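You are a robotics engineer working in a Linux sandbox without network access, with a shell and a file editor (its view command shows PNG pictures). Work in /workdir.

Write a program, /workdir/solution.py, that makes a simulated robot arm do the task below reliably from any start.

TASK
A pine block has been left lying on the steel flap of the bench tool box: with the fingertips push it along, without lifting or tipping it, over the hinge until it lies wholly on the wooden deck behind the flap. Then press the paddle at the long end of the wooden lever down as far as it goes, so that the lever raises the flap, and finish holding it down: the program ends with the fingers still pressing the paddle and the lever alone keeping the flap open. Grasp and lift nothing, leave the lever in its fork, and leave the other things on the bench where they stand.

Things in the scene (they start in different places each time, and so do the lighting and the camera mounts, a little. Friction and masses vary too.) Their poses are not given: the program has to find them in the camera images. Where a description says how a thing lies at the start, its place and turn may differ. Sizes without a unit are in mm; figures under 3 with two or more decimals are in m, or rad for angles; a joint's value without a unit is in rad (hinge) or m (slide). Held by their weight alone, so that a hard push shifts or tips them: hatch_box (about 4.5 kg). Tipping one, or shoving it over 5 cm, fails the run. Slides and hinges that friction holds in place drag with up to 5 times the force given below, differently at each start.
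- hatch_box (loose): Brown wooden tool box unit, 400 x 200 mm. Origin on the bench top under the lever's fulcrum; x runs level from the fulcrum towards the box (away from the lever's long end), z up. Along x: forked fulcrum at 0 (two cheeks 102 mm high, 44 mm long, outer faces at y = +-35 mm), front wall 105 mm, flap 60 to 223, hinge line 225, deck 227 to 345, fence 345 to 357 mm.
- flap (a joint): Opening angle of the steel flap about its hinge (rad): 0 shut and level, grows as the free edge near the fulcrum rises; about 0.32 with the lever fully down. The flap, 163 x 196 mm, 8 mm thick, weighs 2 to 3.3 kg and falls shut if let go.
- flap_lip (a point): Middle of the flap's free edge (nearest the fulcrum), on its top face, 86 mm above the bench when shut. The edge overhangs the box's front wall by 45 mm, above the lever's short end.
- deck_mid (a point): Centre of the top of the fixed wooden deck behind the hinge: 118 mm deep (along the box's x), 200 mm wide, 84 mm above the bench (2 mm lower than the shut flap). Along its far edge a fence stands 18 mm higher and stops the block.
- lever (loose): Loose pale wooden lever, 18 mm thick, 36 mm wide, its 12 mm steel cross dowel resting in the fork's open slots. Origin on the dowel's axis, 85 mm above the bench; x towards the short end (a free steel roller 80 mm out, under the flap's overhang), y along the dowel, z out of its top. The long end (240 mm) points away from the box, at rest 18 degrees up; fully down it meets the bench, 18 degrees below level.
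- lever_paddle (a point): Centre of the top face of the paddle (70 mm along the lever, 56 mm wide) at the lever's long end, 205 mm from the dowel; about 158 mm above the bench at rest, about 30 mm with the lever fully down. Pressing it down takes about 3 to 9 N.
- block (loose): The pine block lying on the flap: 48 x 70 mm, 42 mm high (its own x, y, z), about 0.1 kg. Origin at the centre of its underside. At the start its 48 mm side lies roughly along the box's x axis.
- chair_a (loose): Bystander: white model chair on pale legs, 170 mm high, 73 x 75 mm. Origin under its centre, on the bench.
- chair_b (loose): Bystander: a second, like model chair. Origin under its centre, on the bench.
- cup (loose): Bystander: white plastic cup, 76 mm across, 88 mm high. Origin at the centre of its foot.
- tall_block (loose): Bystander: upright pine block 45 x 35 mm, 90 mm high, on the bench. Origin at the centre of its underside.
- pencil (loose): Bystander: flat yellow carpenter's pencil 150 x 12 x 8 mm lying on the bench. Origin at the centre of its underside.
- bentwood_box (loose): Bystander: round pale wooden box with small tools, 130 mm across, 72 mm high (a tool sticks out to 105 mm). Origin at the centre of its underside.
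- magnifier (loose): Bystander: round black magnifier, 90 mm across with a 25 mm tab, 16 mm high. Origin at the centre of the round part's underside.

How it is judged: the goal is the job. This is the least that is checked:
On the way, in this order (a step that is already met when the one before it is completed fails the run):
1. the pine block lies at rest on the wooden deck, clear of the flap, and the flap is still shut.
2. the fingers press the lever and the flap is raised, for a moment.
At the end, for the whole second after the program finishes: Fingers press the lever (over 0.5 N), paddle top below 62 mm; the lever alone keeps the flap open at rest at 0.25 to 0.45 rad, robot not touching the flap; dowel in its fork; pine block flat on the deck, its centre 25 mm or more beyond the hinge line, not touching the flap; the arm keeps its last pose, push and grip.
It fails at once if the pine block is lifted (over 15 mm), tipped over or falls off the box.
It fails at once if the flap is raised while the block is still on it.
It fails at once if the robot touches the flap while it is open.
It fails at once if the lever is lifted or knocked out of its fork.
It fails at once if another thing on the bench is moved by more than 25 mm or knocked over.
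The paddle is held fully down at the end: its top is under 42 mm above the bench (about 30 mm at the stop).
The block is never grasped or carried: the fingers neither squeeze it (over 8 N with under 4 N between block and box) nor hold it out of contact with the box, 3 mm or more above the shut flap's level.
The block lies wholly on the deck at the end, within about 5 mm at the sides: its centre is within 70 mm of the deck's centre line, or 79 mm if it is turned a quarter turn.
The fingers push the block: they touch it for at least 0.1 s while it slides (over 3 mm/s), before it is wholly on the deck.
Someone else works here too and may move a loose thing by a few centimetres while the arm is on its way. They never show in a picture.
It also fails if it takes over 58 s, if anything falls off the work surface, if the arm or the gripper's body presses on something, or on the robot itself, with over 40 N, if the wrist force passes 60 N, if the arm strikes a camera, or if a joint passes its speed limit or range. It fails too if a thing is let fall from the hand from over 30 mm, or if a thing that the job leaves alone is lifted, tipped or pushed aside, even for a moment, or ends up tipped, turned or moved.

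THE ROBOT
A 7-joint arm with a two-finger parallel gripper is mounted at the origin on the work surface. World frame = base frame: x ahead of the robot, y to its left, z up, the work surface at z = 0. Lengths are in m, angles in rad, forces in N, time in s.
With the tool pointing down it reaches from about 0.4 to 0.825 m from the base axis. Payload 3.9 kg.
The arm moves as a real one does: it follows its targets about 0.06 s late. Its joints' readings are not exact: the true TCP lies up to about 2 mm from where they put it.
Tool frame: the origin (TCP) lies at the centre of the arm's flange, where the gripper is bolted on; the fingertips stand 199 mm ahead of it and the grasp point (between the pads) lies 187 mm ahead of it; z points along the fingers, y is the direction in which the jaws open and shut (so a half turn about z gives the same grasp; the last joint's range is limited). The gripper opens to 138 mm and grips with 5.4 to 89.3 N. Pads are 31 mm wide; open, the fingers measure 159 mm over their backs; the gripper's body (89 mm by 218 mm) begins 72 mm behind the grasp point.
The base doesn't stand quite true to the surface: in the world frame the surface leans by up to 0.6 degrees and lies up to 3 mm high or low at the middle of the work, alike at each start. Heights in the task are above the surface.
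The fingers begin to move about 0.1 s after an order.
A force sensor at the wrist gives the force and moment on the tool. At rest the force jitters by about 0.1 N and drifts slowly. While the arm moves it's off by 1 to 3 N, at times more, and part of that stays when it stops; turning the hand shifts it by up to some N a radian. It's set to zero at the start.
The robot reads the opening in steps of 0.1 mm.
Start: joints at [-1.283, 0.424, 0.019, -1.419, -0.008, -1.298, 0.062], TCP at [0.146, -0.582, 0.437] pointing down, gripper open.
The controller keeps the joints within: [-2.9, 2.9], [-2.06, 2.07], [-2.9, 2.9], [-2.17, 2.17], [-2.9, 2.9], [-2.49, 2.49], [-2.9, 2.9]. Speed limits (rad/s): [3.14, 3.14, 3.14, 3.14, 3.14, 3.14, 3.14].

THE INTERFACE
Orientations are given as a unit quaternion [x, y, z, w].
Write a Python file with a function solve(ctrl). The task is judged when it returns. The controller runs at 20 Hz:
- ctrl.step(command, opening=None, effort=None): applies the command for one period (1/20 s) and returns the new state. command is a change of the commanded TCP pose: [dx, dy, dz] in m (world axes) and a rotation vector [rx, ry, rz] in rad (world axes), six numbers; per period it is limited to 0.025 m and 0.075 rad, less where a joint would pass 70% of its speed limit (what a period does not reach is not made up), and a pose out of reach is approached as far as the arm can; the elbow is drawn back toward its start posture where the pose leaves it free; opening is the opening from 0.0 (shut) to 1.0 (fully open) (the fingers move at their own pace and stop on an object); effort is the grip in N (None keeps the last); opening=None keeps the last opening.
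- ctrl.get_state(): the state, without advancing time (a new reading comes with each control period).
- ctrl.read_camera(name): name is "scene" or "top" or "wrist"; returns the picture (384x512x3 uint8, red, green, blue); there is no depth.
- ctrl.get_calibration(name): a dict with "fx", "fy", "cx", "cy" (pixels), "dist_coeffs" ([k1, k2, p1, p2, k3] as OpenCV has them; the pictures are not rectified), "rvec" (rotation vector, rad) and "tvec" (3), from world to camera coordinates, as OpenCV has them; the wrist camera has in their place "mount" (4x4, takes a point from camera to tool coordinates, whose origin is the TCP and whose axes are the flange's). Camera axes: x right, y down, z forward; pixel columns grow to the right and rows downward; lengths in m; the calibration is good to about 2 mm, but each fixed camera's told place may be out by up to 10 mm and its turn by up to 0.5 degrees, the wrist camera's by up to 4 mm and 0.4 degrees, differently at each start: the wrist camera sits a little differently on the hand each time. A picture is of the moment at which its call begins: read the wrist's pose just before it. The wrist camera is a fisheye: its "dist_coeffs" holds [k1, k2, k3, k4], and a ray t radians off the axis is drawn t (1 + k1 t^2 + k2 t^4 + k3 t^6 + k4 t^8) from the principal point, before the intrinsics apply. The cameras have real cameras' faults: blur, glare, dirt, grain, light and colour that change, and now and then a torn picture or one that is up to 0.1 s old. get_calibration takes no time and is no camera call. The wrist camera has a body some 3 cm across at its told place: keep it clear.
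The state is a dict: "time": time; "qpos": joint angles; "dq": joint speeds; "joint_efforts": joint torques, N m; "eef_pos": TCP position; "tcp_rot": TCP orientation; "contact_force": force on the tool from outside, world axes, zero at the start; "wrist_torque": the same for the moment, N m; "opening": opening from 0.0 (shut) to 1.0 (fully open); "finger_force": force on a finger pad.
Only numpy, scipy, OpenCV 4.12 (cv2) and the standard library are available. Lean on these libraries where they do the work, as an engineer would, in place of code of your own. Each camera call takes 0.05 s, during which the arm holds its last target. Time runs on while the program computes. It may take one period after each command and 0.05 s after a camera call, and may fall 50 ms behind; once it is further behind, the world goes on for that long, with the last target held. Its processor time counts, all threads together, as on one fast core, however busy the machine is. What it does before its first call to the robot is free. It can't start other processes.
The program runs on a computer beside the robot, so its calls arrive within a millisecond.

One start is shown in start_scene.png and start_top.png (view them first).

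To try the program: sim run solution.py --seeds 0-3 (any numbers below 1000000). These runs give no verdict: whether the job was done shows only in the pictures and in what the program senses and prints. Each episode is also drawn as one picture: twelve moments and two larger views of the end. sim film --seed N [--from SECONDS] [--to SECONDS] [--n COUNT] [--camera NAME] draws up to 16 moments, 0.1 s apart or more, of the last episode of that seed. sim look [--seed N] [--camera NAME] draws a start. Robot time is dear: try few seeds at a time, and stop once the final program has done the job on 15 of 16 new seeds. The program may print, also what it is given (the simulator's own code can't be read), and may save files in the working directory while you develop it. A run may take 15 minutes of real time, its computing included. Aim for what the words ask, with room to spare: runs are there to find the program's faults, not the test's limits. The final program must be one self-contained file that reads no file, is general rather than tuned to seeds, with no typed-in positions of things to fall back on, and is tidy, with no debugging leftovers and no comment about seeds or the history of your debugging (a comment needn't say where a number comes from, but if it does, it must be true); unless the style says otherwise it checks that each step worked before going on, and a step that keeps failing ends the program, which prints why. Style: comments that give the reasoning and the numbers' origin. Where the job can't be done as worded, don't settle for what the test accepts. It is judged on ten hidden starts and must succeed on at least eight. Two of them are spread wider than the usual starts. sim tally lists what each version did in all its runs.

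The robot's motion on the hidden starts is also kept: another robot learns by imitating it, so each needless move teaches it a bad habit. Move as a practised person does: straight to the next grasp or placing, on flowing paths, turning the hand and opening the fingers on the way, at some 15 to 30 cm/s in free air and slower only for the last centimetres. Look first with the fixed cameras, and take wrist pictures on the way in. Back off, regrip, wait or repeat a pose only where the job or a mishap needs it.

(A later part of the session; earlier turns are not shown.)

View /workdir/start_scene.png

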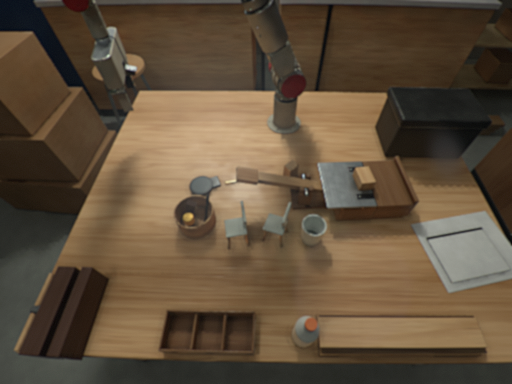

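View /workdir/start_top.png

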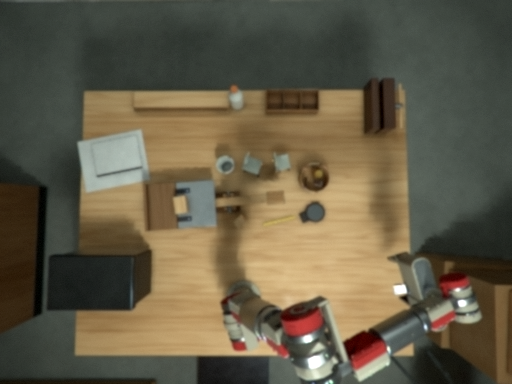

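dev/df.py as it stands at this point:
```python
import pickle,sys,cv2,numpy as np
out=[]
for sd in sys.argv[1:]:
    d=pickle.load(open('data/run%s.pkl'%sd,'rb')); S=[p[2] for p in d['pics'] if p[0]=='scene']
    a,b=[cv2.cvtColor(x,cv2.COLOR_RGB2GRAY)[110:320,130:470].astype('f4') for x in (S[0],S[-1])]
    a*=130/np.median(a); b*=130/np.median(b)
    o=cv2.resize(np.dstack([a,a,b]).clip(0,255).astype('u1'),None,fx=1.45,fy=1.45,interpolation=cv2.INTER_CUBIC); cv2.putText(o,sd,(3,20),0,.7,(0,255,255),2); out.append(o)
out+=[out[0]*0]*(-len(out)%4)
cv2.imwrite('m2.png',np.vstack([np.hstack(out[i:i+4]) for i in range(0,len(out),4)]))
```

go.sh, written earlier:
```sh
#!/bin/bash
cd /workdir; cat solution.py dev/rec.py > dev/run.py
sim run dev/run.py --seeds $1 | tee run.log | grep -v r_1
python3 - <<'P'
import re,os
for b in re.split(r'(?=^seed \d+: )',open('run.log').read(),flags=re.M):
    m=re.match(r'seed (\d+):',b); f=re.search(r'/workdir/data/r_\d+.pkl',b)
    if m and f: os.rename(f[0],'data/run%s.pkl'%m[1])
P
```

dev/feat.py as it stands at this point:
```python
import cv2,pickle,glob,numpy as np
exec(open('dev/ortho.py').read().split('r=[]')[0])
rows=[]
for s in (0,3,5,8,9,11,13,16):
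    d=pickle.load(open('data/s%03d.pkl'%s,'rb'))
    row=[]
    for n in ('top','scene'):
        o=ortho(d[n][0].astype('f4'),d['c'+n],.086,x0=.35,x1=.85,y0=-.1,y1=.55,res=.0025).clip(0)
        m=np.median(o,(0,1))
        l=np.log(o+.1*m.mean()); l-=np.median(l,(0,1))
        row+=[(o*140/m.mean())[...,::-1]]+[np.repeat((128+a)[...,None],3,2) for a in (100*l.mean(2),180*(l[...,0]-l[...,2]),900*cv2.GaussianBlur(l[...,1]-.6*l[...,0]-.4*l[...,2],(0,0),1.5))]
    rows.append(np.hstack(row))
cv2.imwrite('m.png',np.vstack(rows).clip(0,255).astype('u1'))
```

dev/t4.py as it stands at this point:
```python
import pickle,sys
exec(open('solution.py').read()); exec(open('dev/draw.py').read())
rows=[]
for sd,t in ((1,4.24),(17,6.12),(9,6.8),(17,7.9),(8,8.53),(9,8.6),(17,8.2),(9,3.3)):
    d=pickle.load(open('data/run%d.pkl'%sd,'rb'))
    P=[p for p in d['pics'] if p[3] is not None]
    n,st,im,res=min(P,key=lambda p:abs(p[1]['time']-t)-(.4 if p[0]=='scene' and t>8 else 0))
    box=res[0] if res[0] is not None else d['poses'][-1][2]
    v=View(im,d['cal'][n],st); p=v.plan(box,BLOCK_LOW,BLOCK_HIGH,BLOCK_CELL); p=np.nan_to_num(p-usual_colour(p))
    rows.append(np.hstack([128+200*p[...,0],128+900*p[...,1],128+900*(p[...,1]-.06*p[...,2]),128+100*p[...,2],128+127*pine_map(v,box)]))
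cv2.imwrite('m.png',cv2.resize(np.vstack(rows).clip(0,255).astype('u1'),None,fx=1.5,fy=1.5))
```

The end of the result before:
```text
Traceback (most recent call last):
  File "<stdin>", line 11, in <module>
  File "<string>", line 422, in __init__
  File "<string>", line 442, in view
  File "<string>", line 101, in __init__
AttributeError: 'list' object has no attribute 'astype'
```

```bash
cd /workdir && python3 - <<'P'
import pickle,glob
exec(open('solution.py').read())
np.set_printoptions(precision=0,suppress=True,linewidth=220)
U=np.array([1e3,1e3,1e3,57.3])
class C:
    def __init__(s,d): s.d=d
    def get_state(s): return s.d['state']
    def read_camera(s,n): return s.d[n][0]
    def get_calibration(s,n): return s.d['c'+n]
for i in range(20):
    d=pickle.load(open('data/s%03d.pkl'%i,'rb')); e=Eyes(C(d)); p=Push(None,e); h=compose(e.box.pose,p.start_pose())
    print(i,e.box.pose*U,e.block.pose*U,'r push %.0f'%(1e3*np.hypot(*h[:2])),'r paddle %.0f'%(1e3*np.hypot(*on_arc(e.box.pose,.03)[:2])))
P
```

```text
0 [500.  62.   0.  76.] [115.  14.  85.  18.] r push 533 r paddle 470
1 [513. -35.   0. 100.] [238. -38.  85. -17.] r push 529 r paddle 589
2 [554. -69.   0.  78.] [124. -41.  85. -50.] r push 649 r paddle 575
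3 [475.  19.  -0.  91.] [244.  23.  85. -68.] r push 516 r paddle 508
4 [511. -98.   0.  78.] [236.  11.  85. -74.] r push 560 r paddle 550
5 [615.   4.   0.  83.] [160.  -5.  85. -23.] r push 624 r paddle 621
6 [589. -45.   0.  85.] [155.  -2.  85. -29.] r push 579 r paddle 620
7 [557.  75.   0.  82.] [157. -14.  85. -51.] r push 649 r paddle 541
8 [486.  14.  -0.  95.] [119.  12.  85.  14.] r push 487 r paddle 534
9 [474.  -7.   0.  96.] [176. -54.  85.  69.] r push 506 r paddle 532
10 [541. -52.  -0.  79.] [147.  28.  85.  63.] r push 506 r paddle 560
11 [534. -61.   0.  77.] [114.  12.  85. -95.] r push 530 r paddle 548
12 [556.  25.  -0.  80.] [202.  38.  85.  45.] r push 539 r paddle 547
13 [455.  37.   0.  83.] [179. -27.  85. -12.] r push 514 r paddle 457
14 [579. -76.  -0.  98.] [174. -47.  85. -15.] r push 597 r paddle 662
15 [561. -28.   0.  76.] [158.  40.  85.   8.] r push 560 r paddle 559
16 [ 563. -143.   -0.   84.] [123. -36.  85. -81.] r push 620 r paddle 639
17 [428. -89.  -0.  85.] [176.  13.  85.  27.] r push 452 r paddle 499
18 [564.  49.   0.  77.] [181. -38.  85.   8.] r push 658 r paddle 539
19 [516. -91.   0.  78.] [154. -27.  85. -21.] r push 547 r paddle 551
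```

```bash
cd /workdir && cat solution.py > dev/reach.py && cat >> dev/reach.py <<'P'

def solve(ctrl):
    arm=Arm(ctrl,None)
    def line(to,n,show=0):
        a=arm.pose.copy()
        for i in range(1,n+1):
            s=i/n; s=s*s*(3-2*s)
            arm.move(a+(np.array(to)-a)*s,0.1)
            if show and i%show==0:
                st=arm.state; print((arm.pose[:3]*1e3).round(),((hand_pose(st)-arm.expected)*[1e3,1e3,1e3,57.3]).round(),np.round(st['qpos'],2),'tilt %.1f'%np.degrees(np.arccos(-Rotation.from_quat(st['tcp_rot']).as_matrix()[2,2])))
    line([.40,-.3,.24,0],45); line([.42,-.03,.22,1.0],35); line([.41,-.03,.20,1.0],5)
    line([.30,-.03,.20,1.0],30,3); line([.30,-.03,.125,1.0],20,4); line([.41,-.03,.2,1.0],20,4)
P
sim run dev/reach.py --seeds 5
```

```text
seed 5: ran (9.05 s)
  peaks (forces smoothed over 0.04 s; joint_speed as a share of its limit): {'wrist_N': 3.53, 'joint_speed': 0.55}
  printed:
    [407. -30. 200.] [-0. -2. -0. -0.] [-0.23  0.06  0.25 -2.   -0.02 -1.08 -0.96] tilt 0.2
    [399. -30. 200.] [ 0. -2. -2. -0.] [-0.21  0.06  0.23 -2.01 -0.02 -1.08 -0.97] tilt 0.1
    [386. -30. 200.] [-0. -2. -1. -0.] [-0.19  0.04  0.21 -2.03 -0.01 -1.08 -0.98] tilt 0.1
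    [371. -30. 200.] [-1. -1. -0. -0.] [-0.18  0.01  0.19 -2.05 -0.   -1.08 -0.99] tilt 0.1
    [355. -30. 200.] [-2. -1.  0. -0.] [-0.16 -0.02  0.16 -2.08  0.   -1.08 -0.99] tilt 0.0
    [339. -30. 200.] [-1. -1.  0. -0.] [-0.13 -0.05  0.14 -2.11  0.01 -1.08 -1.  ] tilt 0.0
    [324. -30. 200.] [-1. -1.  0. -0.] [-0.1  -0.07  0.1  -2.13  0.01 -1.08 -1.  ] tilt 0.1
    [311. -30. 200.] [-2.  0.  0. -0.] [-0.05 -0.09  0.05 -2.15  0.01 -1.08 -1.  ] tilt 0.2
    [303. -30. 200.] [-4. -0.  0. -0.] [ 0.04 -0.11 -0.03 -2.16  0.   -1.09 -0.99] tilt 0.4
    [300. -30. 200.] [-4. -4. -0. -1.] [ 0.1  -0.11 -0.09 -2.16 -0.01 -1.09 -0.98] tilt 0.4
    [300. -30. 192.] [-1. -3.  2. -1.] [ 0.17 -0.1  -0.16 -2.16 -0.02 -1.08 -0.97] tilt 0.2
    [300. -30. 174.] [-1. -3.  1. -0.] [ 0.43 -0.05 -0.4  -2.17 -0.02 -1.02 -0.95] tilt 0.2
    [300. -30. 151.] [-1. -2. -0.  0.] [ 0.77  0.03 -0.73 -2.17  0.03 -0.95 -0.98] tilt 0.1
    [300. -30. 133.] [ 0.  5. -1.  1.] [ 0.98  0.17 -0.99 -2.17  0.19 -0.89 -1.14] tilt 0.2
    [300. -30. 125.] [ 0.  2. -1.  1.] [ 1.01  0.27 -1.09 -2.17  0.32 -0.87 -1.28] tilt 0.2
    [311. -30. 133.] [-6. -0. -3. -0.] [ 1.    0.29 -1.1  -2.16  0.33 -0.89 -1.29] tilt 0.5
    [339. -30. 151.] [-1.  1. -0.  0.] [ 0.96  0.31 -1.08 -2.08  0.33 -0.94 -1.3 ] tilt 0.1
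    [371. -30. 174.] [0. 1. 0. 0.] [ 0.9   0.34 -1.05 -1.98  0.34 -1.02 -1.31] tilt 0.1
    [399. -30. 192.] [2. 2. 0. 0.] [ 0.83  0.35 -0.99 -1.89  0.34 -1.08 -1.3 ] tilt 0.2
    [410. -30. 200.] [ 3.  1. -1.  0.] [ 0.77  0.35 -0.94 -1.84  0.31 -1.11 -1.28] tilt 0.3
seed 5 drawn, picture: /workdir/pics/film_44_5.png
1 run
```

```bash
cd /workdir && dev/go.sh 104-107 | grep -v drawn; python3 dev/sm.py 104 105 106 107; python3 dev/df.py 104 105 106 107
```

View /workdir/m.png

```text
seed 104: ran (13.55 s, 0.2 s of it while the program computed)
  peaks (forces smoothed over 0.04 s; joint_speed as a share of its limit): {'wrist_N': 19.4, 'joint_speed': 0.42}
  printed:
    done: the block is on the deck and the paddle is held down at its stop
seed 105: ran (11.98 s, 0.33 s of it while the program computed)
  peaks (forces smoothed over 0.04 s; joint_speed as a share of its limit): {'wrist_N': 17.92, 'joint_speed': 0.28}
  printed:
    done: the block is on the deck and the paddle is held down at its stop
seed 106: ran (12.72 s, 0.32 s of it while the program computed)
  peaks (forces smoothed over 0.04 s; joint_speed as a share of its limit): {'wrist_N': 20.01, 'joint_speed': 0.34}
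  printed:
    done: the block is on the deck and the paddle is held down at its stop
seed 107: ran (13.04 s, 0.19 s of it while the program computed)
  peaks (forces smoothed over 0.04 s; joint_speed as a share of its limit): {'wrist_N': 23.18, 'joint_speed': 0.26}
  printed:
    done: the block is on the deck and the paddle is held down at its stop
4 run
== 104 [('appro', 4.7, True), ('shove', 7.0, True), ('go_to', 9.7, True), ('press', 11.2, True)]
  box [531. -38.   0.  79.] [534. -41.   5.  78.] [533. -43.   4.  78.]  block [144.  -7.  85.  42.] [144.  -8.  85.  45.] [289.  25.  85.   3.]
  miss box [] miss block [9.1, 9.3, 9.6] scene [array([290.,  25.,  85.,   3.])]
  push offs 51/0/0 40/-0/0 39/2/0 40/2/2 39/-1/0 36/0/-1 38/3/2 38/4/3 37/3/2
  end hand [-192.    1.   31.  -89.] world z 35.7 Fz end [17. 19. 18. 18. 17.] Fmax 19.2 push z 0.0991 q4 -1.79 q7 -1.79 tilt 0.9 err 28
== 105 [('appro', 4.2, True), ('shove', 5.3, True), ('go_to', 7.8, True), ('press', 9.7, True)]
  box [482. -58.   0.  89.] [489. -66.   4.  88.] [489. -69.   6.  88.]  block [244.  45.  85.  62.] [243.  48.  85.  60.] [280.  23.  85.  81.]
  miss box [] miss block [2.2, 7.2, 7.5, 7.7] scene [array([283.,  26.,  85.,  81.])]
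  push offs 67/0/2 54/-2/1 52/-1/1 51/-2/-1 51/-4/3
  end hand [-193.    1.   28.  -90.] world z 33.8 Fz end [14. 14. 15. 17. 18.] Fmax 17.7 push z 0.0992 q4 -2.10 q7 -0.87 tilt 0.8 err 29
== 106 [('appro', 4.2, True), ('shove', 6.0, True), ('go_to', 8.6, True), ('press', 10.4, True)]
  box [546. -20.   0.  89.] [547. -21.   5.  86.] [551. -20.   7.  86.]  block [162.  -5.  85.  66.] [166.  -2.  85.  66.] [292.  -4.  85.  90.]
  miss box [] miss block [8.0, 8.3, 8.5] scene [array([292.,  -3.,  85., -90.])]
  push offs 61/-4/-1 58/5/0 50/1/3 51/4/-1 51/4/2 49/3/0 51/3/1
  end hand [-193.    2.   29.  -89.] world z 35.2 Fz end [15. 16. 18. 19. 19.] Fmax 20.3 push z 0.0987 q4 -1.84 q7 -0.98 tilt 0.7 err 28
== 107 [('appro', 4.0, True), ('shove', 6.3, True), ('go_to', 9.0, True), ('press', 10.7, True)]
  box [524. -67.   0.  95.] [518. -59.   4.  94.] [519. -61.   4.  94.]  block [119. -22.  85.  78.] [116. -22.  85.  75.] [291. -30.  85.  93.]
  miss box [] miss block [8.5, 8.7, 9.0] scene [array([293., -30.,  85., -87.])]
  push offs 59/-4/3 51/-5/-1 50/-2/-1 51/-2/1 50/-2/0 50/-1/-3 52/-1/1 51/-1/-1 49/-0/-2
  end hand [-192.    0.   31.  -89.] world z 35.1 Fz end [18. 20. 23. 22. 22.] Fmax 23.1 push z 0.1009 q4 -1.88 q7 -1.33 tilt 0.9 err 26
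```

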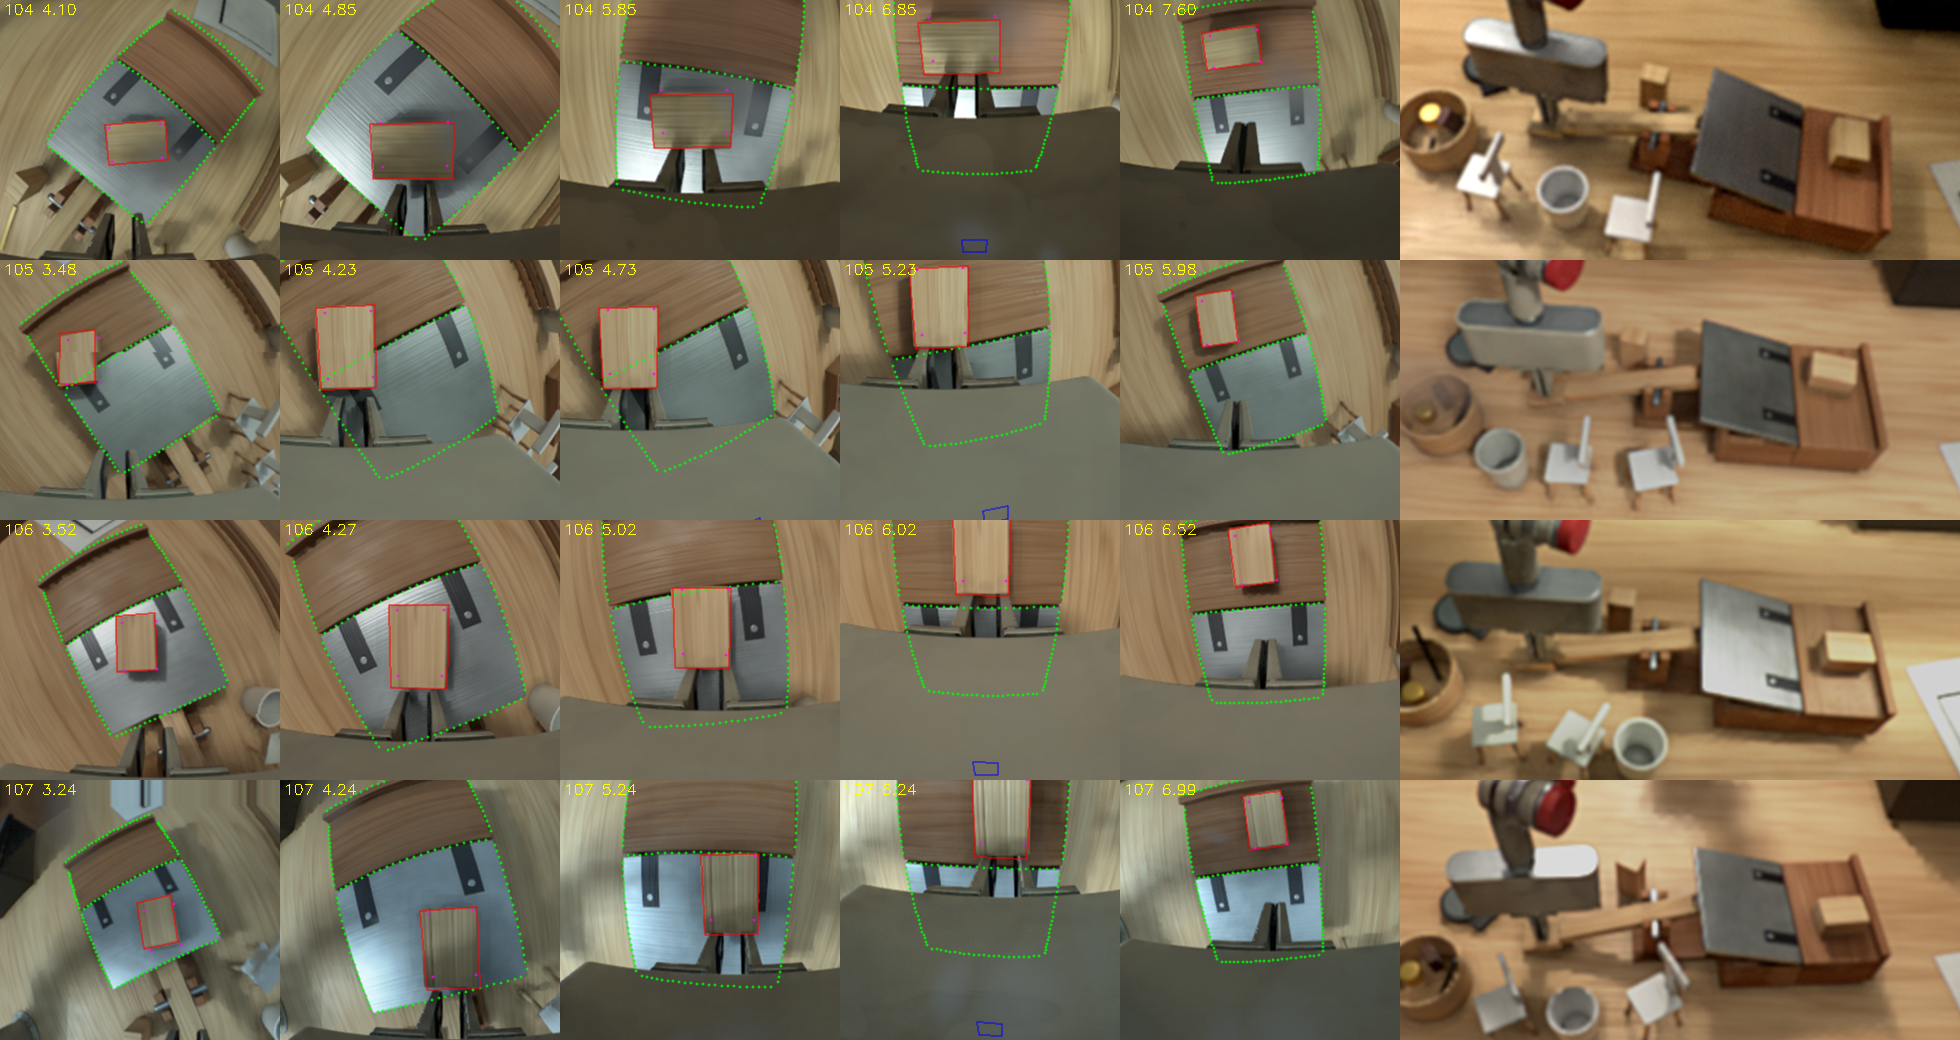

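```bash
cd /workdir && dev/go.sh 108-111 | grep -v drawn; python3 dev/sm.py 108 109 110 111; python3 dev/df.py 104 105 106 107 108 109 110 111
```

View /workdir/m.png

View /workdir/m2.png

```text
seed 108: ran (12.87 s, 0.17 s of it while the program computed)
  peaks (forces smoothed over 0.04 s; joint_speed as a share of its limit): {'wrist_N': 19.91, 'joint_speed': 0.42}
  printed:
    done: the block is on the deck and the paddle is held down at its stop
seed 109: ran (13.0 s, 0.2 s of it while the program computed)
  peaks (forces smoothed over 0.04 s; joint_speed as a share of its limit): {'wrist_N': 19.11, 'joint_speed': 0.39}
  printed:
    done: the block is on the deck and the paddle is held down at its stop
seed 110: ran (12.89 s, 0.19 s of it while the program computed)
  peaks (forces smoothed over 0.04 s; joint_speed as a share of its limit): {'wrist_N': 18.79, 'joint_speed': 0.42}
  printed:
    done: the block is on the deck and the paddle is held down at its stop
seed 111: ran (12.8 s, 0.2 s of it while the program computed)
  peaks (forces smoothed over 0.04 s; joint_speed as a share of its limit): {'wrist_N': 20.76, 'joint_speed': 0.38}
  printed:
    done: the block is on the deck and the paddle is held down at its stop
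4 run
== 108 [('appro', 4.6, True), ('shove', 6.3, True), ('go_to', 9.0, True), ('press', 10.6, True)]
  box [522.  13.   0.  84.] [532.  11.   2.  84.] [532.   9.   3.  83.]  block [171. -37.  85.  27.] [170. -36.  85.  27.] [285. -23.  85.  -0.]
  miss box [] miss block [8.5, 8.7, 9.0] scene [array([286., -23.,  85.,   0.])]
  push offs 52/2/2 38/-0/-2 38/3/7 36/0/-3 37/1/0 37/1/-1 38/2/-0
  end hand [-191.    1.   32.  -90.] world z 35.8 Fz end [17. 20. 18. 18. 17.] Fmax 19.9 push z 0.0979 q4 -1.80 q7 -1.46 tilt 1.0 err 26
== 109 [('appro', 4.7, True), ('shove', 6.3, True), ('go_to', 8.9, True), ('press', 10.7, True)]
  box [616.  14.   0.  84.] [620.  21.   5.  83.] [623.   8.   5.  83.]  block [196.  11.  85.  33.] [196.   9.  85.  33.] [290.  27.  85.   0.]
  miss box [] miss block [8.3, 8.6, 8.8] scene [array([290.,  28.,  85.,   0.])]
  push offs 47/3/-0 42/-1/0 42/-1/4 42/1/6 42/0/-0 41/3/1
  end hand [-190.    1.   29.  -89.] world z 33.6 Fz end [13. 16. 19. 18. 18.] Fmax 19.4 push z 0.0986 q4 -1.57 q7 -1.50 tilt 0.9 err 30
== 110 [('appro', 4.5, True), ('shove', 6.0, True), ('go_to', 8.7, True), ('press', 10.6, True)]
  box [496.  75.  -0.  89.] [499.  74.   7.  88.] [503.  75.   8.  87.]  block [219.  -4.  85.  47.] [217.  -4.  85.  45.] [286. -19.  85.  90.]
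  miss box [] miss block [2.6, 8.1, 8.4, 8.6] scene [array([286., -18.,  85., -93.])]
  push offs 67/2/0 55/3/0 46/2/-3 50/7/-1 47/6/1 48/1/-1
  end hand [-195.    2.   26.  -90.] world z 34.3 Fz end [14. 14. 15. 16. 17.] Fmax 17.0 push z 0.0983 q4 -1.90 q7 -0.75 tilt 0.8 err 34
== 111 [('appro', 3.9, True), ('shove', 6.0, True), ('go_to', 8.7, True), ('press', 10.5, True)]
  box [ 432. -117.   -0.   92.] [ 432. -116.    5.   92.] [ 433. -118.    7.   92.]  block [159. -46.  85.  65.] [159. -51.  85.  63.] [287. -27.  85.  96.]
  miss box [] miss block [8.1, 8.3, 8.6] scene [array([287., -27.,  85., -87.])]
  push offs 63/-3/0 48/-1/-2 50/-1/-1 49/1/1 49/2/2 48/3/-1 49/3/-1 49/3/0
  end hand [-192.   -1.   28.  -90.] world z 34.5 Fz end [17. 19. 21. 19. 18.] Fmax 21.0 push z 0.0996 q4 -2.06 q7 -1.62 tilt 1.0 err 29
```

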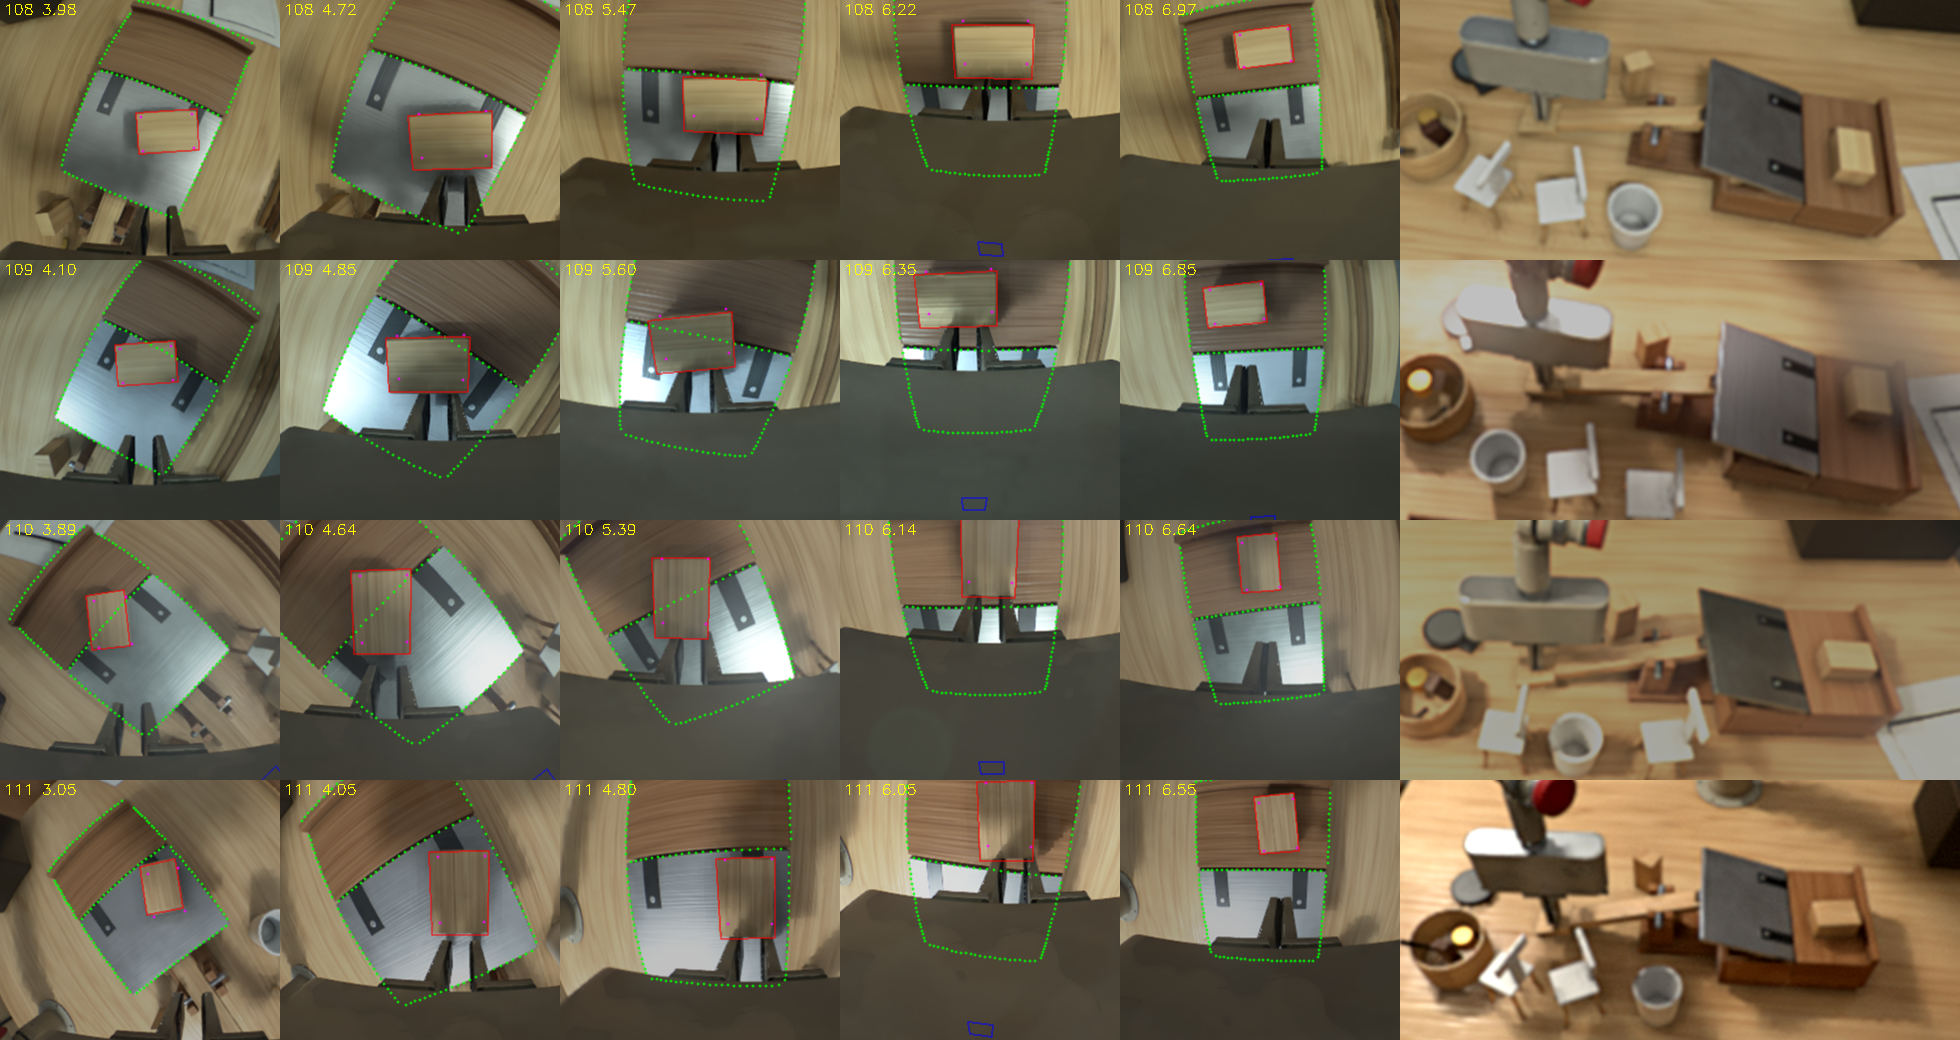

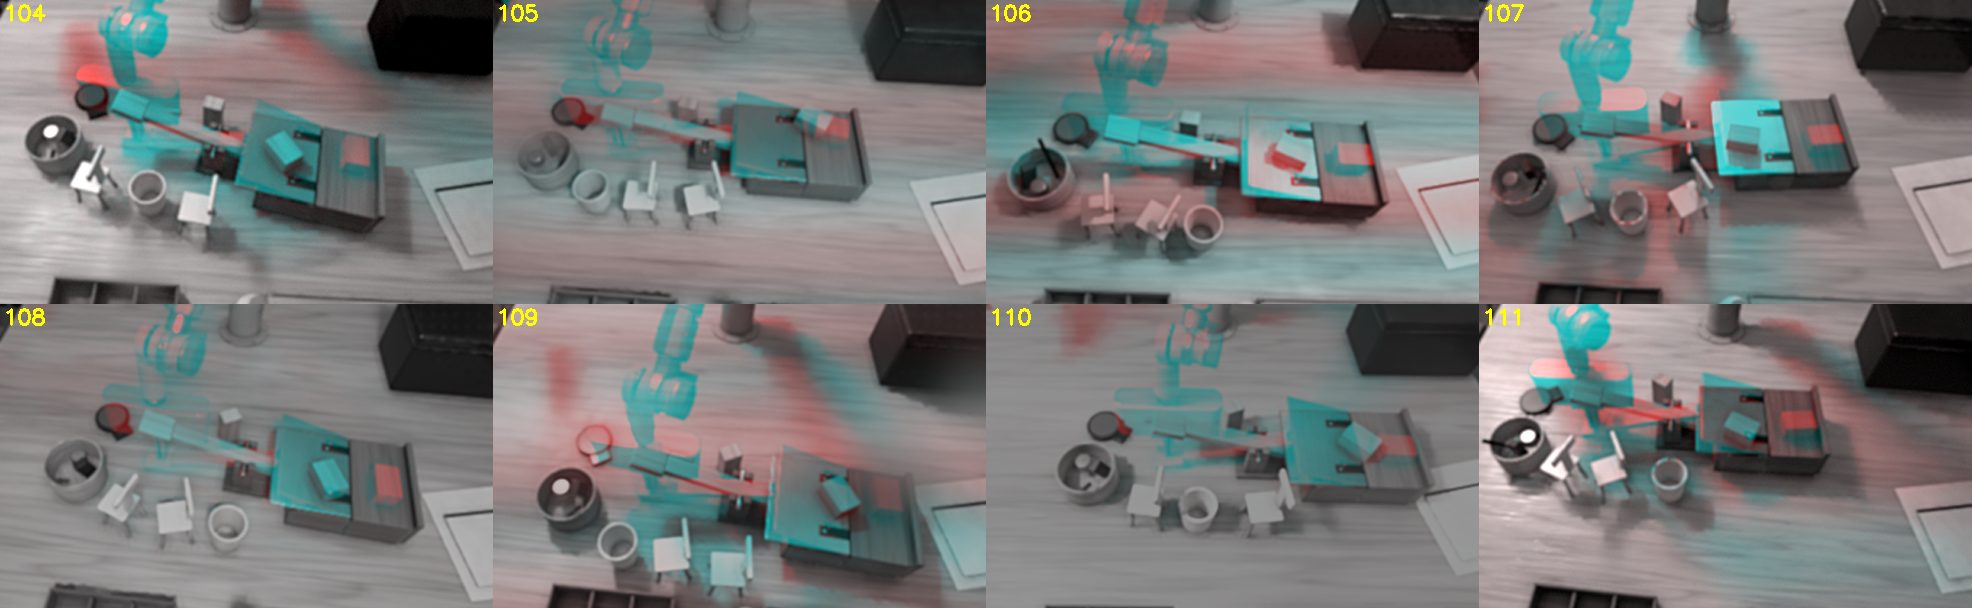

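```bash
cd /workdir && python3 - <<'P'
import pickle
exec(open('solution.py').read())
print(ARC[0,2],STOP_Z)
for s in [*range(100,112)]:
    d=pickle.load(open('data/run%d.pkl'%s,'rb'))
    z=[relative(p[2],p[1])[2] for p in d['poses']]
    t1,t2=d['ev'][0][2],d['ev'][1][2]
    wz=[hand_pose(l[0])[2] for l in d['log'] if t1<l[0]['time']<t2]
    print(s,'box z %.1f'%(d['poses'][-1][2][2]*1e3),'spare %.1f'%((min(z)-ARC[0,2])*1e3),'push world z %.1f..%.1f'%(min(wz)*1e3,max(wz)*1e3),'zs',[round(p[3][0][2]*1e3) for p in d['pics'] if p[3] is not None and p[3][0] is not None])
P
```

```text
0.019350519862485482 0.03270716628796207
100 box z 4.3 spare 11.5 push world z 102.9..106.5 zs [0, 0, 0, 5, 4, 3, 4, 4, 4, 4, 4, 4, 4, 4, 4, 3, 3, 4, 4, 4, 5, 4, 4, 4, 4]
101 box z 6.0 spare 9.5 push world z 104.8..107.6 zs [0, 0, 0, 5, 6, 5, 5, 5, 5, 6, 6, 5, 6, 5, 6, 5, 6, 6, 6, 6, 7, 6, 6, 6, 6]
102 box z 0.8 spare 15.5 push world z 99.5..102.9 zs [0, 0, 0, 0, 1, 1, 0, 0, -2, 0, 0, 0, -1, -1, 0, -1, 0, -1, 1, 1, 1, 1, 1, 1, 1]
103 box z 4.8 spare 10.5 push world z 104.8..110.8 zs [0, 0, 0, 5, 4, 4, 4, 4, 4, 4, 4, 5, 4, 5, 4, 4, 4, 4, 4, 5, 5, 6, 5, 5, 5, 5, 5]
104 box z 4.4 spare 12.5 push world z 103.8..108.8 zs [0, 0, 0, 5, 5, 5, 5, -1, 5, 5, 5, 5, 5, 5, 4, 5, 5, 5, 4, 4, 4, 4, 4, 5, 4, 4, 4, 4]
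105 box z 6.3 spare 7.5 push world z 103.9..106.7 zs [0, 0, 0, 7, 7, 2, 5, 4, 5, 5, 5, 5, 5, 4, 4, 5, 5, 6, 7, 6, 6, 6, 6]
106 box z 6.7 spare 8.5 push world z 104.0..107.6 zs [0, 0, 0, 7, 5, 5, 5, 5, 6, 5, 6, 6, 6, 5, 5, 5, 5, 5, 6, 7, 9, 7, 7, 7, 7]
107 box z 4.3 spare 10.5 push world z 104.4..113.6 zs [0, 0, 0, 4, 4, 2, 4, 4, 3, 3, 3, 3, 3, 3, 3, 3, 3, 3, 3, 3, 4, 5, 4, 4, 4, 4, 4]
108 box z 3.5 spare 13.5 push world z 100.3..105.7 zs [0, 0, 0, 4, 3, 2, 2, -1, 2, 2, 2, 2, 2, 2, 2, 3, 2, 2, 2, 3, 3, 4, 3, 3, 3, 3]
109 box z 5.0 spare 9.5 push world z 103.0..109.2 zs [0, 0, 6, 6, 6, 5, 5, 5, 4, 4, 4, 4, 4, 4, 5, 3, 4, 4, 5, 5, 5, 5, 5, 5, 5]
110 box z 8.0 spare 6.5 push world z 105.4..109.3 zs [0, 0, 0, 5, 7, 7, 7, 7, 7, 7, 7, 6, 6, 7, 7, 6, 7, 7, 7, 8, 8, 8, 8, 8, 8]
111 box z 6.6 spare 7.5 push world z 105.1..107.4 zs [0, 0, 0, 6, 6, 5, 5, 6, 6, 6, 5, 5, 6, 6, 5, 5, 5, 5, 5, 5, 5, 7, 7, 7, 7, 7, 7]
```

```bash
cd /workdir && sim run solution.py --seeds 112-115; sim tally | tail -5
```

```text
seed 112: ran (11.77 s, 0.28 s of it while the program computed)
  peaks (forces smoothed over 0.04 s; joint_speed as a share of its limit): {'wrist_N': 17.37, 'joint_speed': 0.42}
  printed:
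    done: the block is on the deck and the paddle is held down at its stop
seed 113: ran (12.75 s, 0.2 s of it while the program computed)
  peaks (forces smoothed over 0.04 s; joint_speed as a share of its limit): {'wrist_N': 16.84, 'joint_speed': 0.44}
  printed:
    done: the block is on the deck and the paddle is held down at its stop
seed 114: ran (10.88 s, 0.18 s of it while the program computed)
  peaks (forces smoothed over 0.04 s; joint_speed as a share of its limit): {'wrist_N': 17.3, 'joint_speed': 0.39}
  printed:
    done: the block is on the deck and the paddle is held down at its stop
seed 115: ran (11.56 s, 0.26 s of it while the program computed)
  peaks (forces smoothed over 0.04 s; joint_speed as a share of its limit): {'wrist_N': 14.7, 'joint_speed': 0.37}
  printed:
    done: the block is on the deck and the paddle is held down at its stop
seed 112 drawn, picture: /workdir/pics/film_56_112.png
seed 113 drawn, picture: /workdir/pics/film_56_113.png
seed 114 drawn, picture: /workdir/pics/film_56_114.png
seed 115 drawn, picture: /workdir/pics/film_56_115.png
4 run
version 9, dev/pat.py: 1 runs, on seeds 5; peak wrist force 4 N, highest fall 0 mm, largest shift of a thing to be left alone 0 mm
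version 10, dev/run.py: 1 runs, on seeds 10; peak wrist force 17 N, highest fall 0 mm, largest shift of a thing to be left alone 0 mm
version 11, dev/run.py: 12 runs, on seeds 100-111; peak wrist force 23 N, highest fall 0 mm, largest shift of a thing to be left alone 0 mm
version 12, dev/reach.py: 1 runs, on seeds 5; peak wrist force 4 N, highest fall 0 mm, largest shift of a thing to be left alone 0 mm
version 13, solution.py as it stands: 4 runs, on seeds 112-115; peak wrist force 17 N, highest fall 0 mm, largest shift of a thing to be left alone 0 mm
```

View /workdir/pics/film_56_112.png

View /workdir/pics/film_56_113.png

View /workdir/pics/film_56_114.png

View /workdir/pics/film_56_115.png

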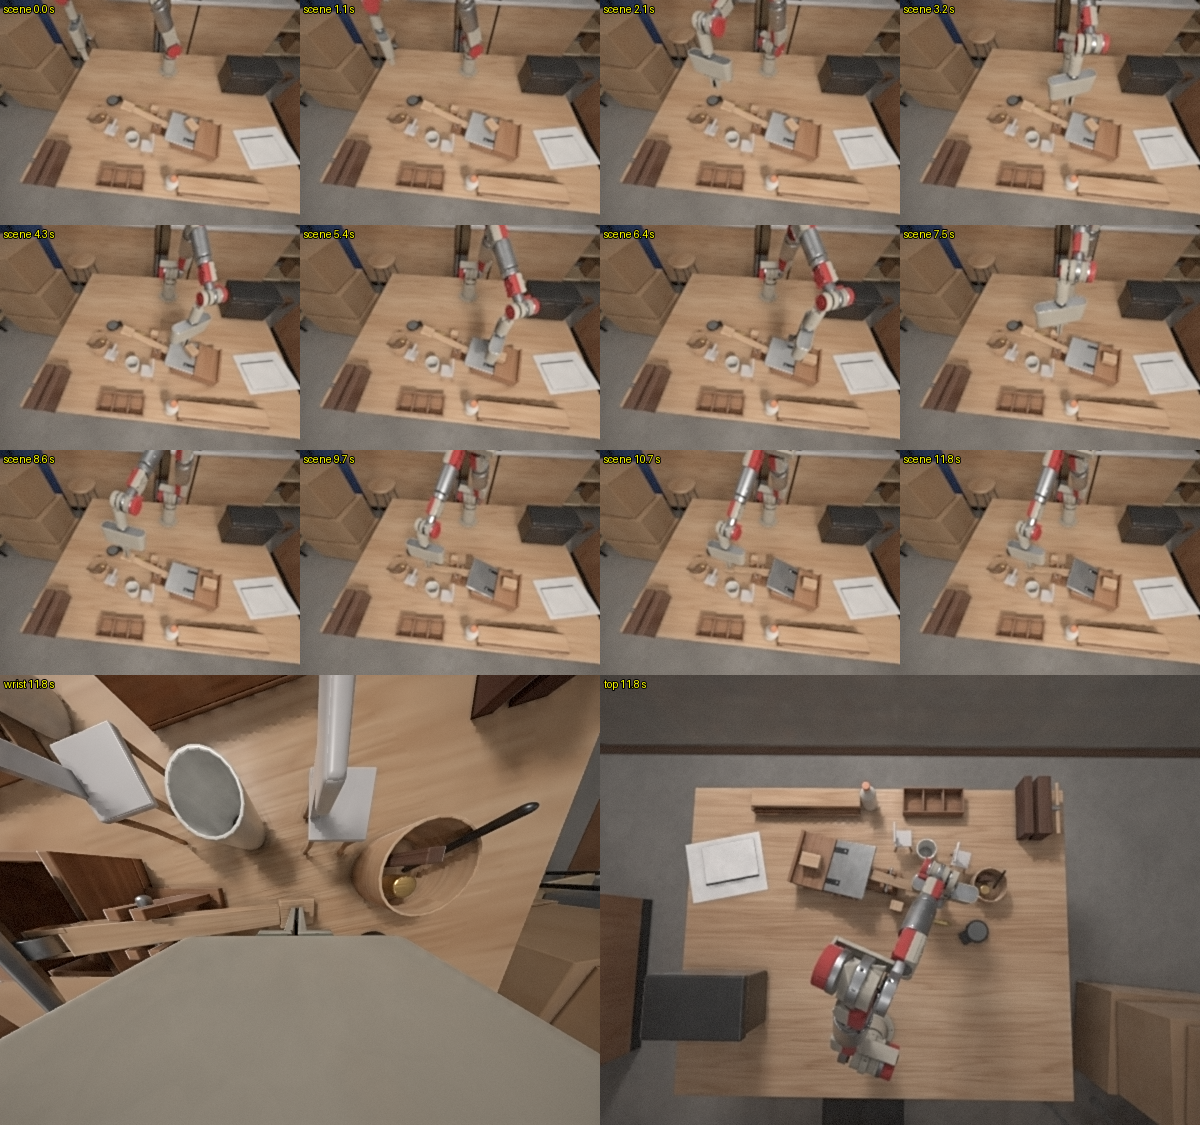

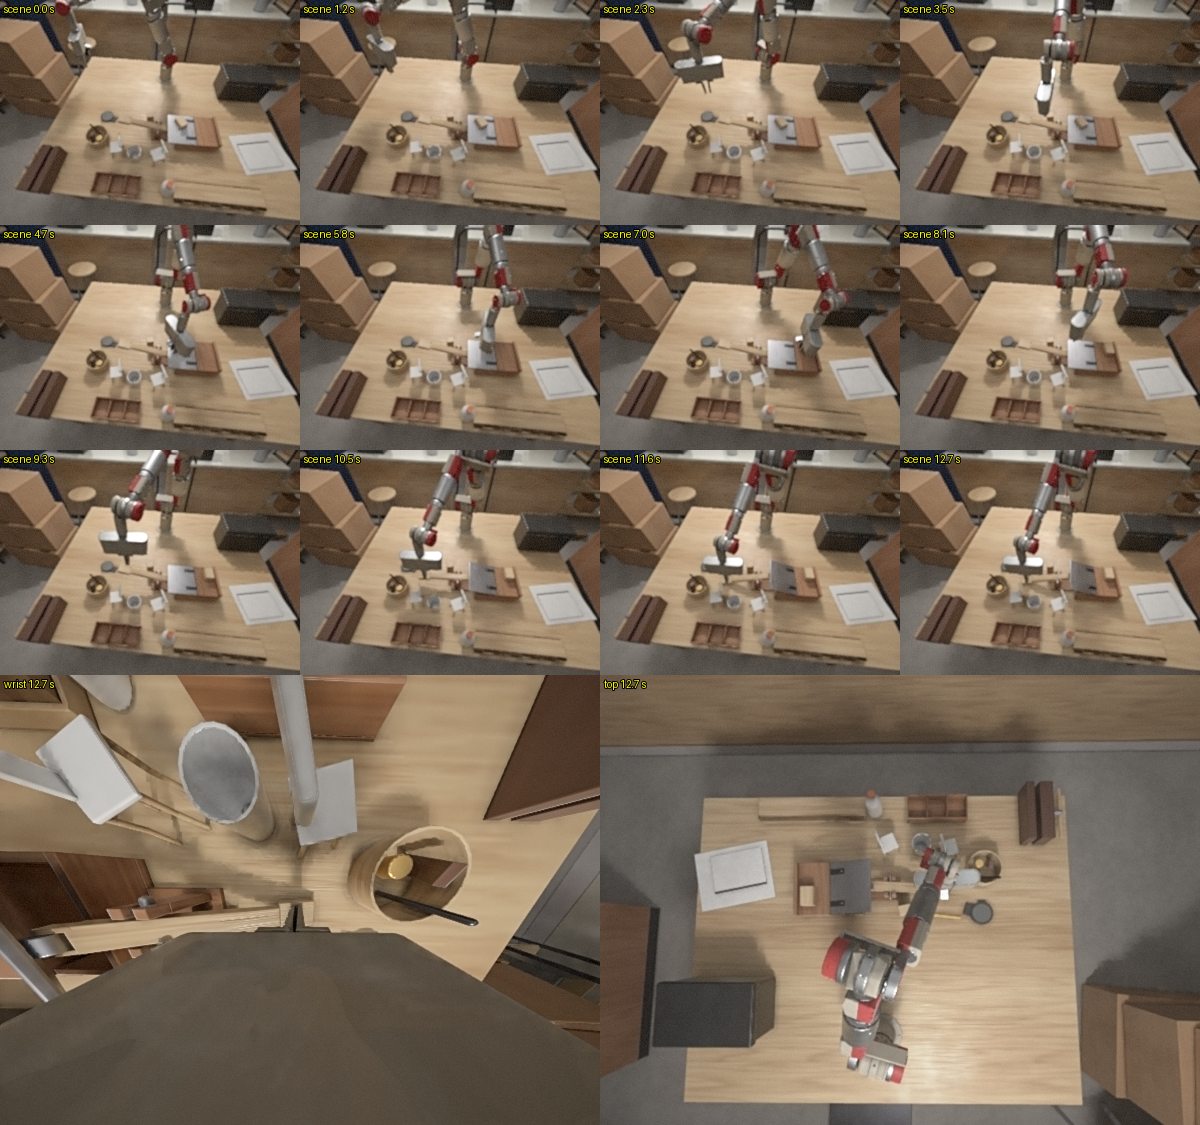

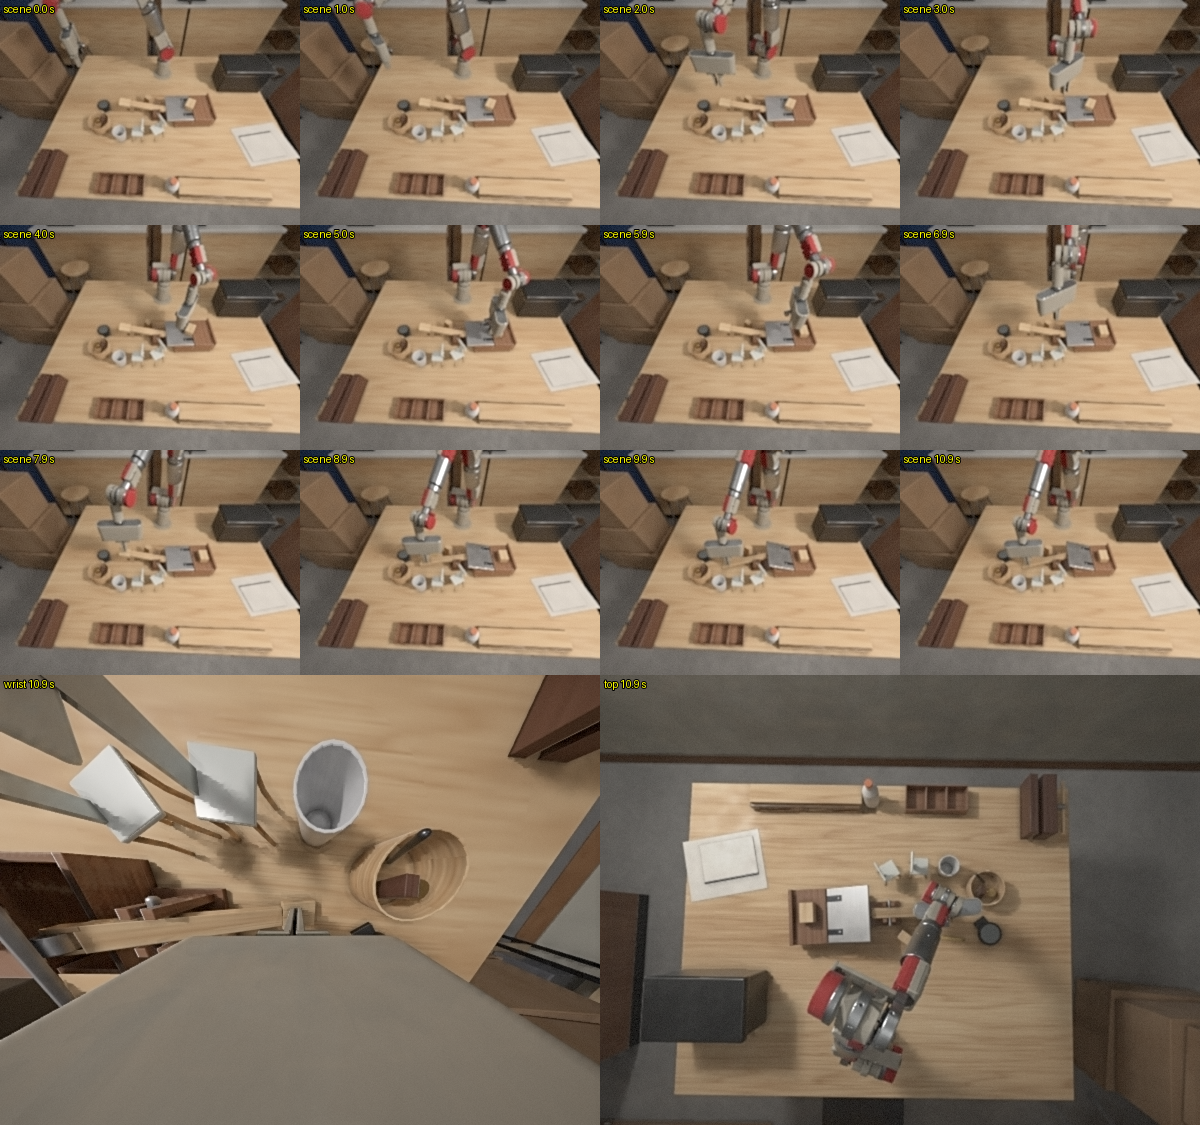

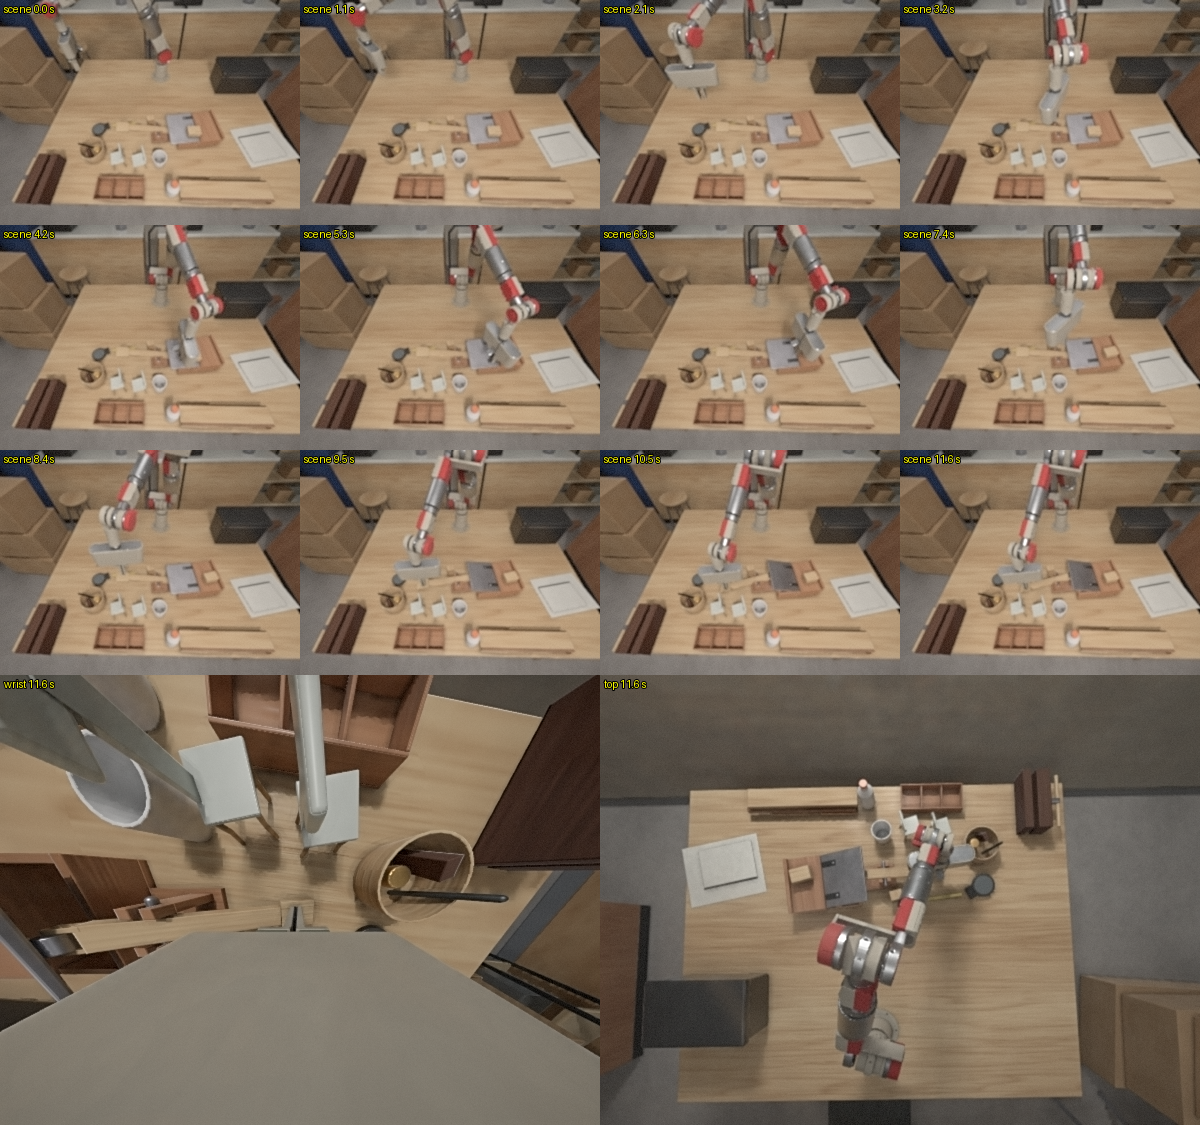

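```bash
cd /workdir && python3 - <<'P'
import pickle
exec(open('solution.py').read())
for s in range(100,112):
    d=pickle.load(open('data/run%d.pkl'%s,'rb')); m=np.array(d['cal']['wrist']['mount'])[:3,3]
    c=np.array([l[0]['eef_pos']+Rotation.from_quat(l[0]['tcp_rot']).apply(m) for l in d['log']])
    print(s,m.round(3),'lowest camera z %.3f'%c[:,2].min(),'in box frame',relative(d['poses'][-1][2],np.append(c[-1],0))[:3].round(3))
P
grep -niE "seed|debug|todo|open\(" solution.py; cat dev/p1.py dev/p2.py | cmp - solution.py; head -c $(wc -c < solution.py) dev/run.py | cmp - solution.py && echo same
```

```text
100 [0.078 0.009 0.02 ] lowest camera z 0.213 in box frame [-0.201 -0.079  0.209]
101 [0.078 0.009 0.02 ] lowest camera z 0.214 in box frame [-0.2   -0.079  0.208]
102 [0.078 0.009 0.02 ] lowest camera z 0.214 in box frame [-0.2   -0.08   0.214]
103 [0.078 0.009 0.02 ] lowest camera z 0.214 in box frame [-0.2   -0.078  0.209]
104 [0.078 0.009 0.02 ] lowest camera z 0.214 in box frame [-0.2   -0.079  0.21 ]
105 [0.078 0.009 0.02 ] lowest camera z 0.213 in box frame [-0.2   -0.079  0.206]
106 [0.078 0.009 0.02 ] lowest camera z 0.214 in box frame [-0.201 -0.079  0.207]
107 [0.078 0.009 0.02 ] lowest camera z 0.214 in box frame [-0.2   -0.08   0.209]
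108 [0.078 0.009 0.02 ] lowest camera z 0.214 in box frame [-0.2   -0.079  0.211]
109 [0.078 0.009 0.02 ] lowest camera z 0.212 in box frame [-0.199 -0.079  0.207]
110 [0.078 0.009 0.02 ] lowest camera z 0.213 in box frame [-0.203 -0.078  0.205]
111 [0.078 0.009 0.02 ] lowest camera z 0.213 in box frame [-0.201 -0.08   0.207]
same
```

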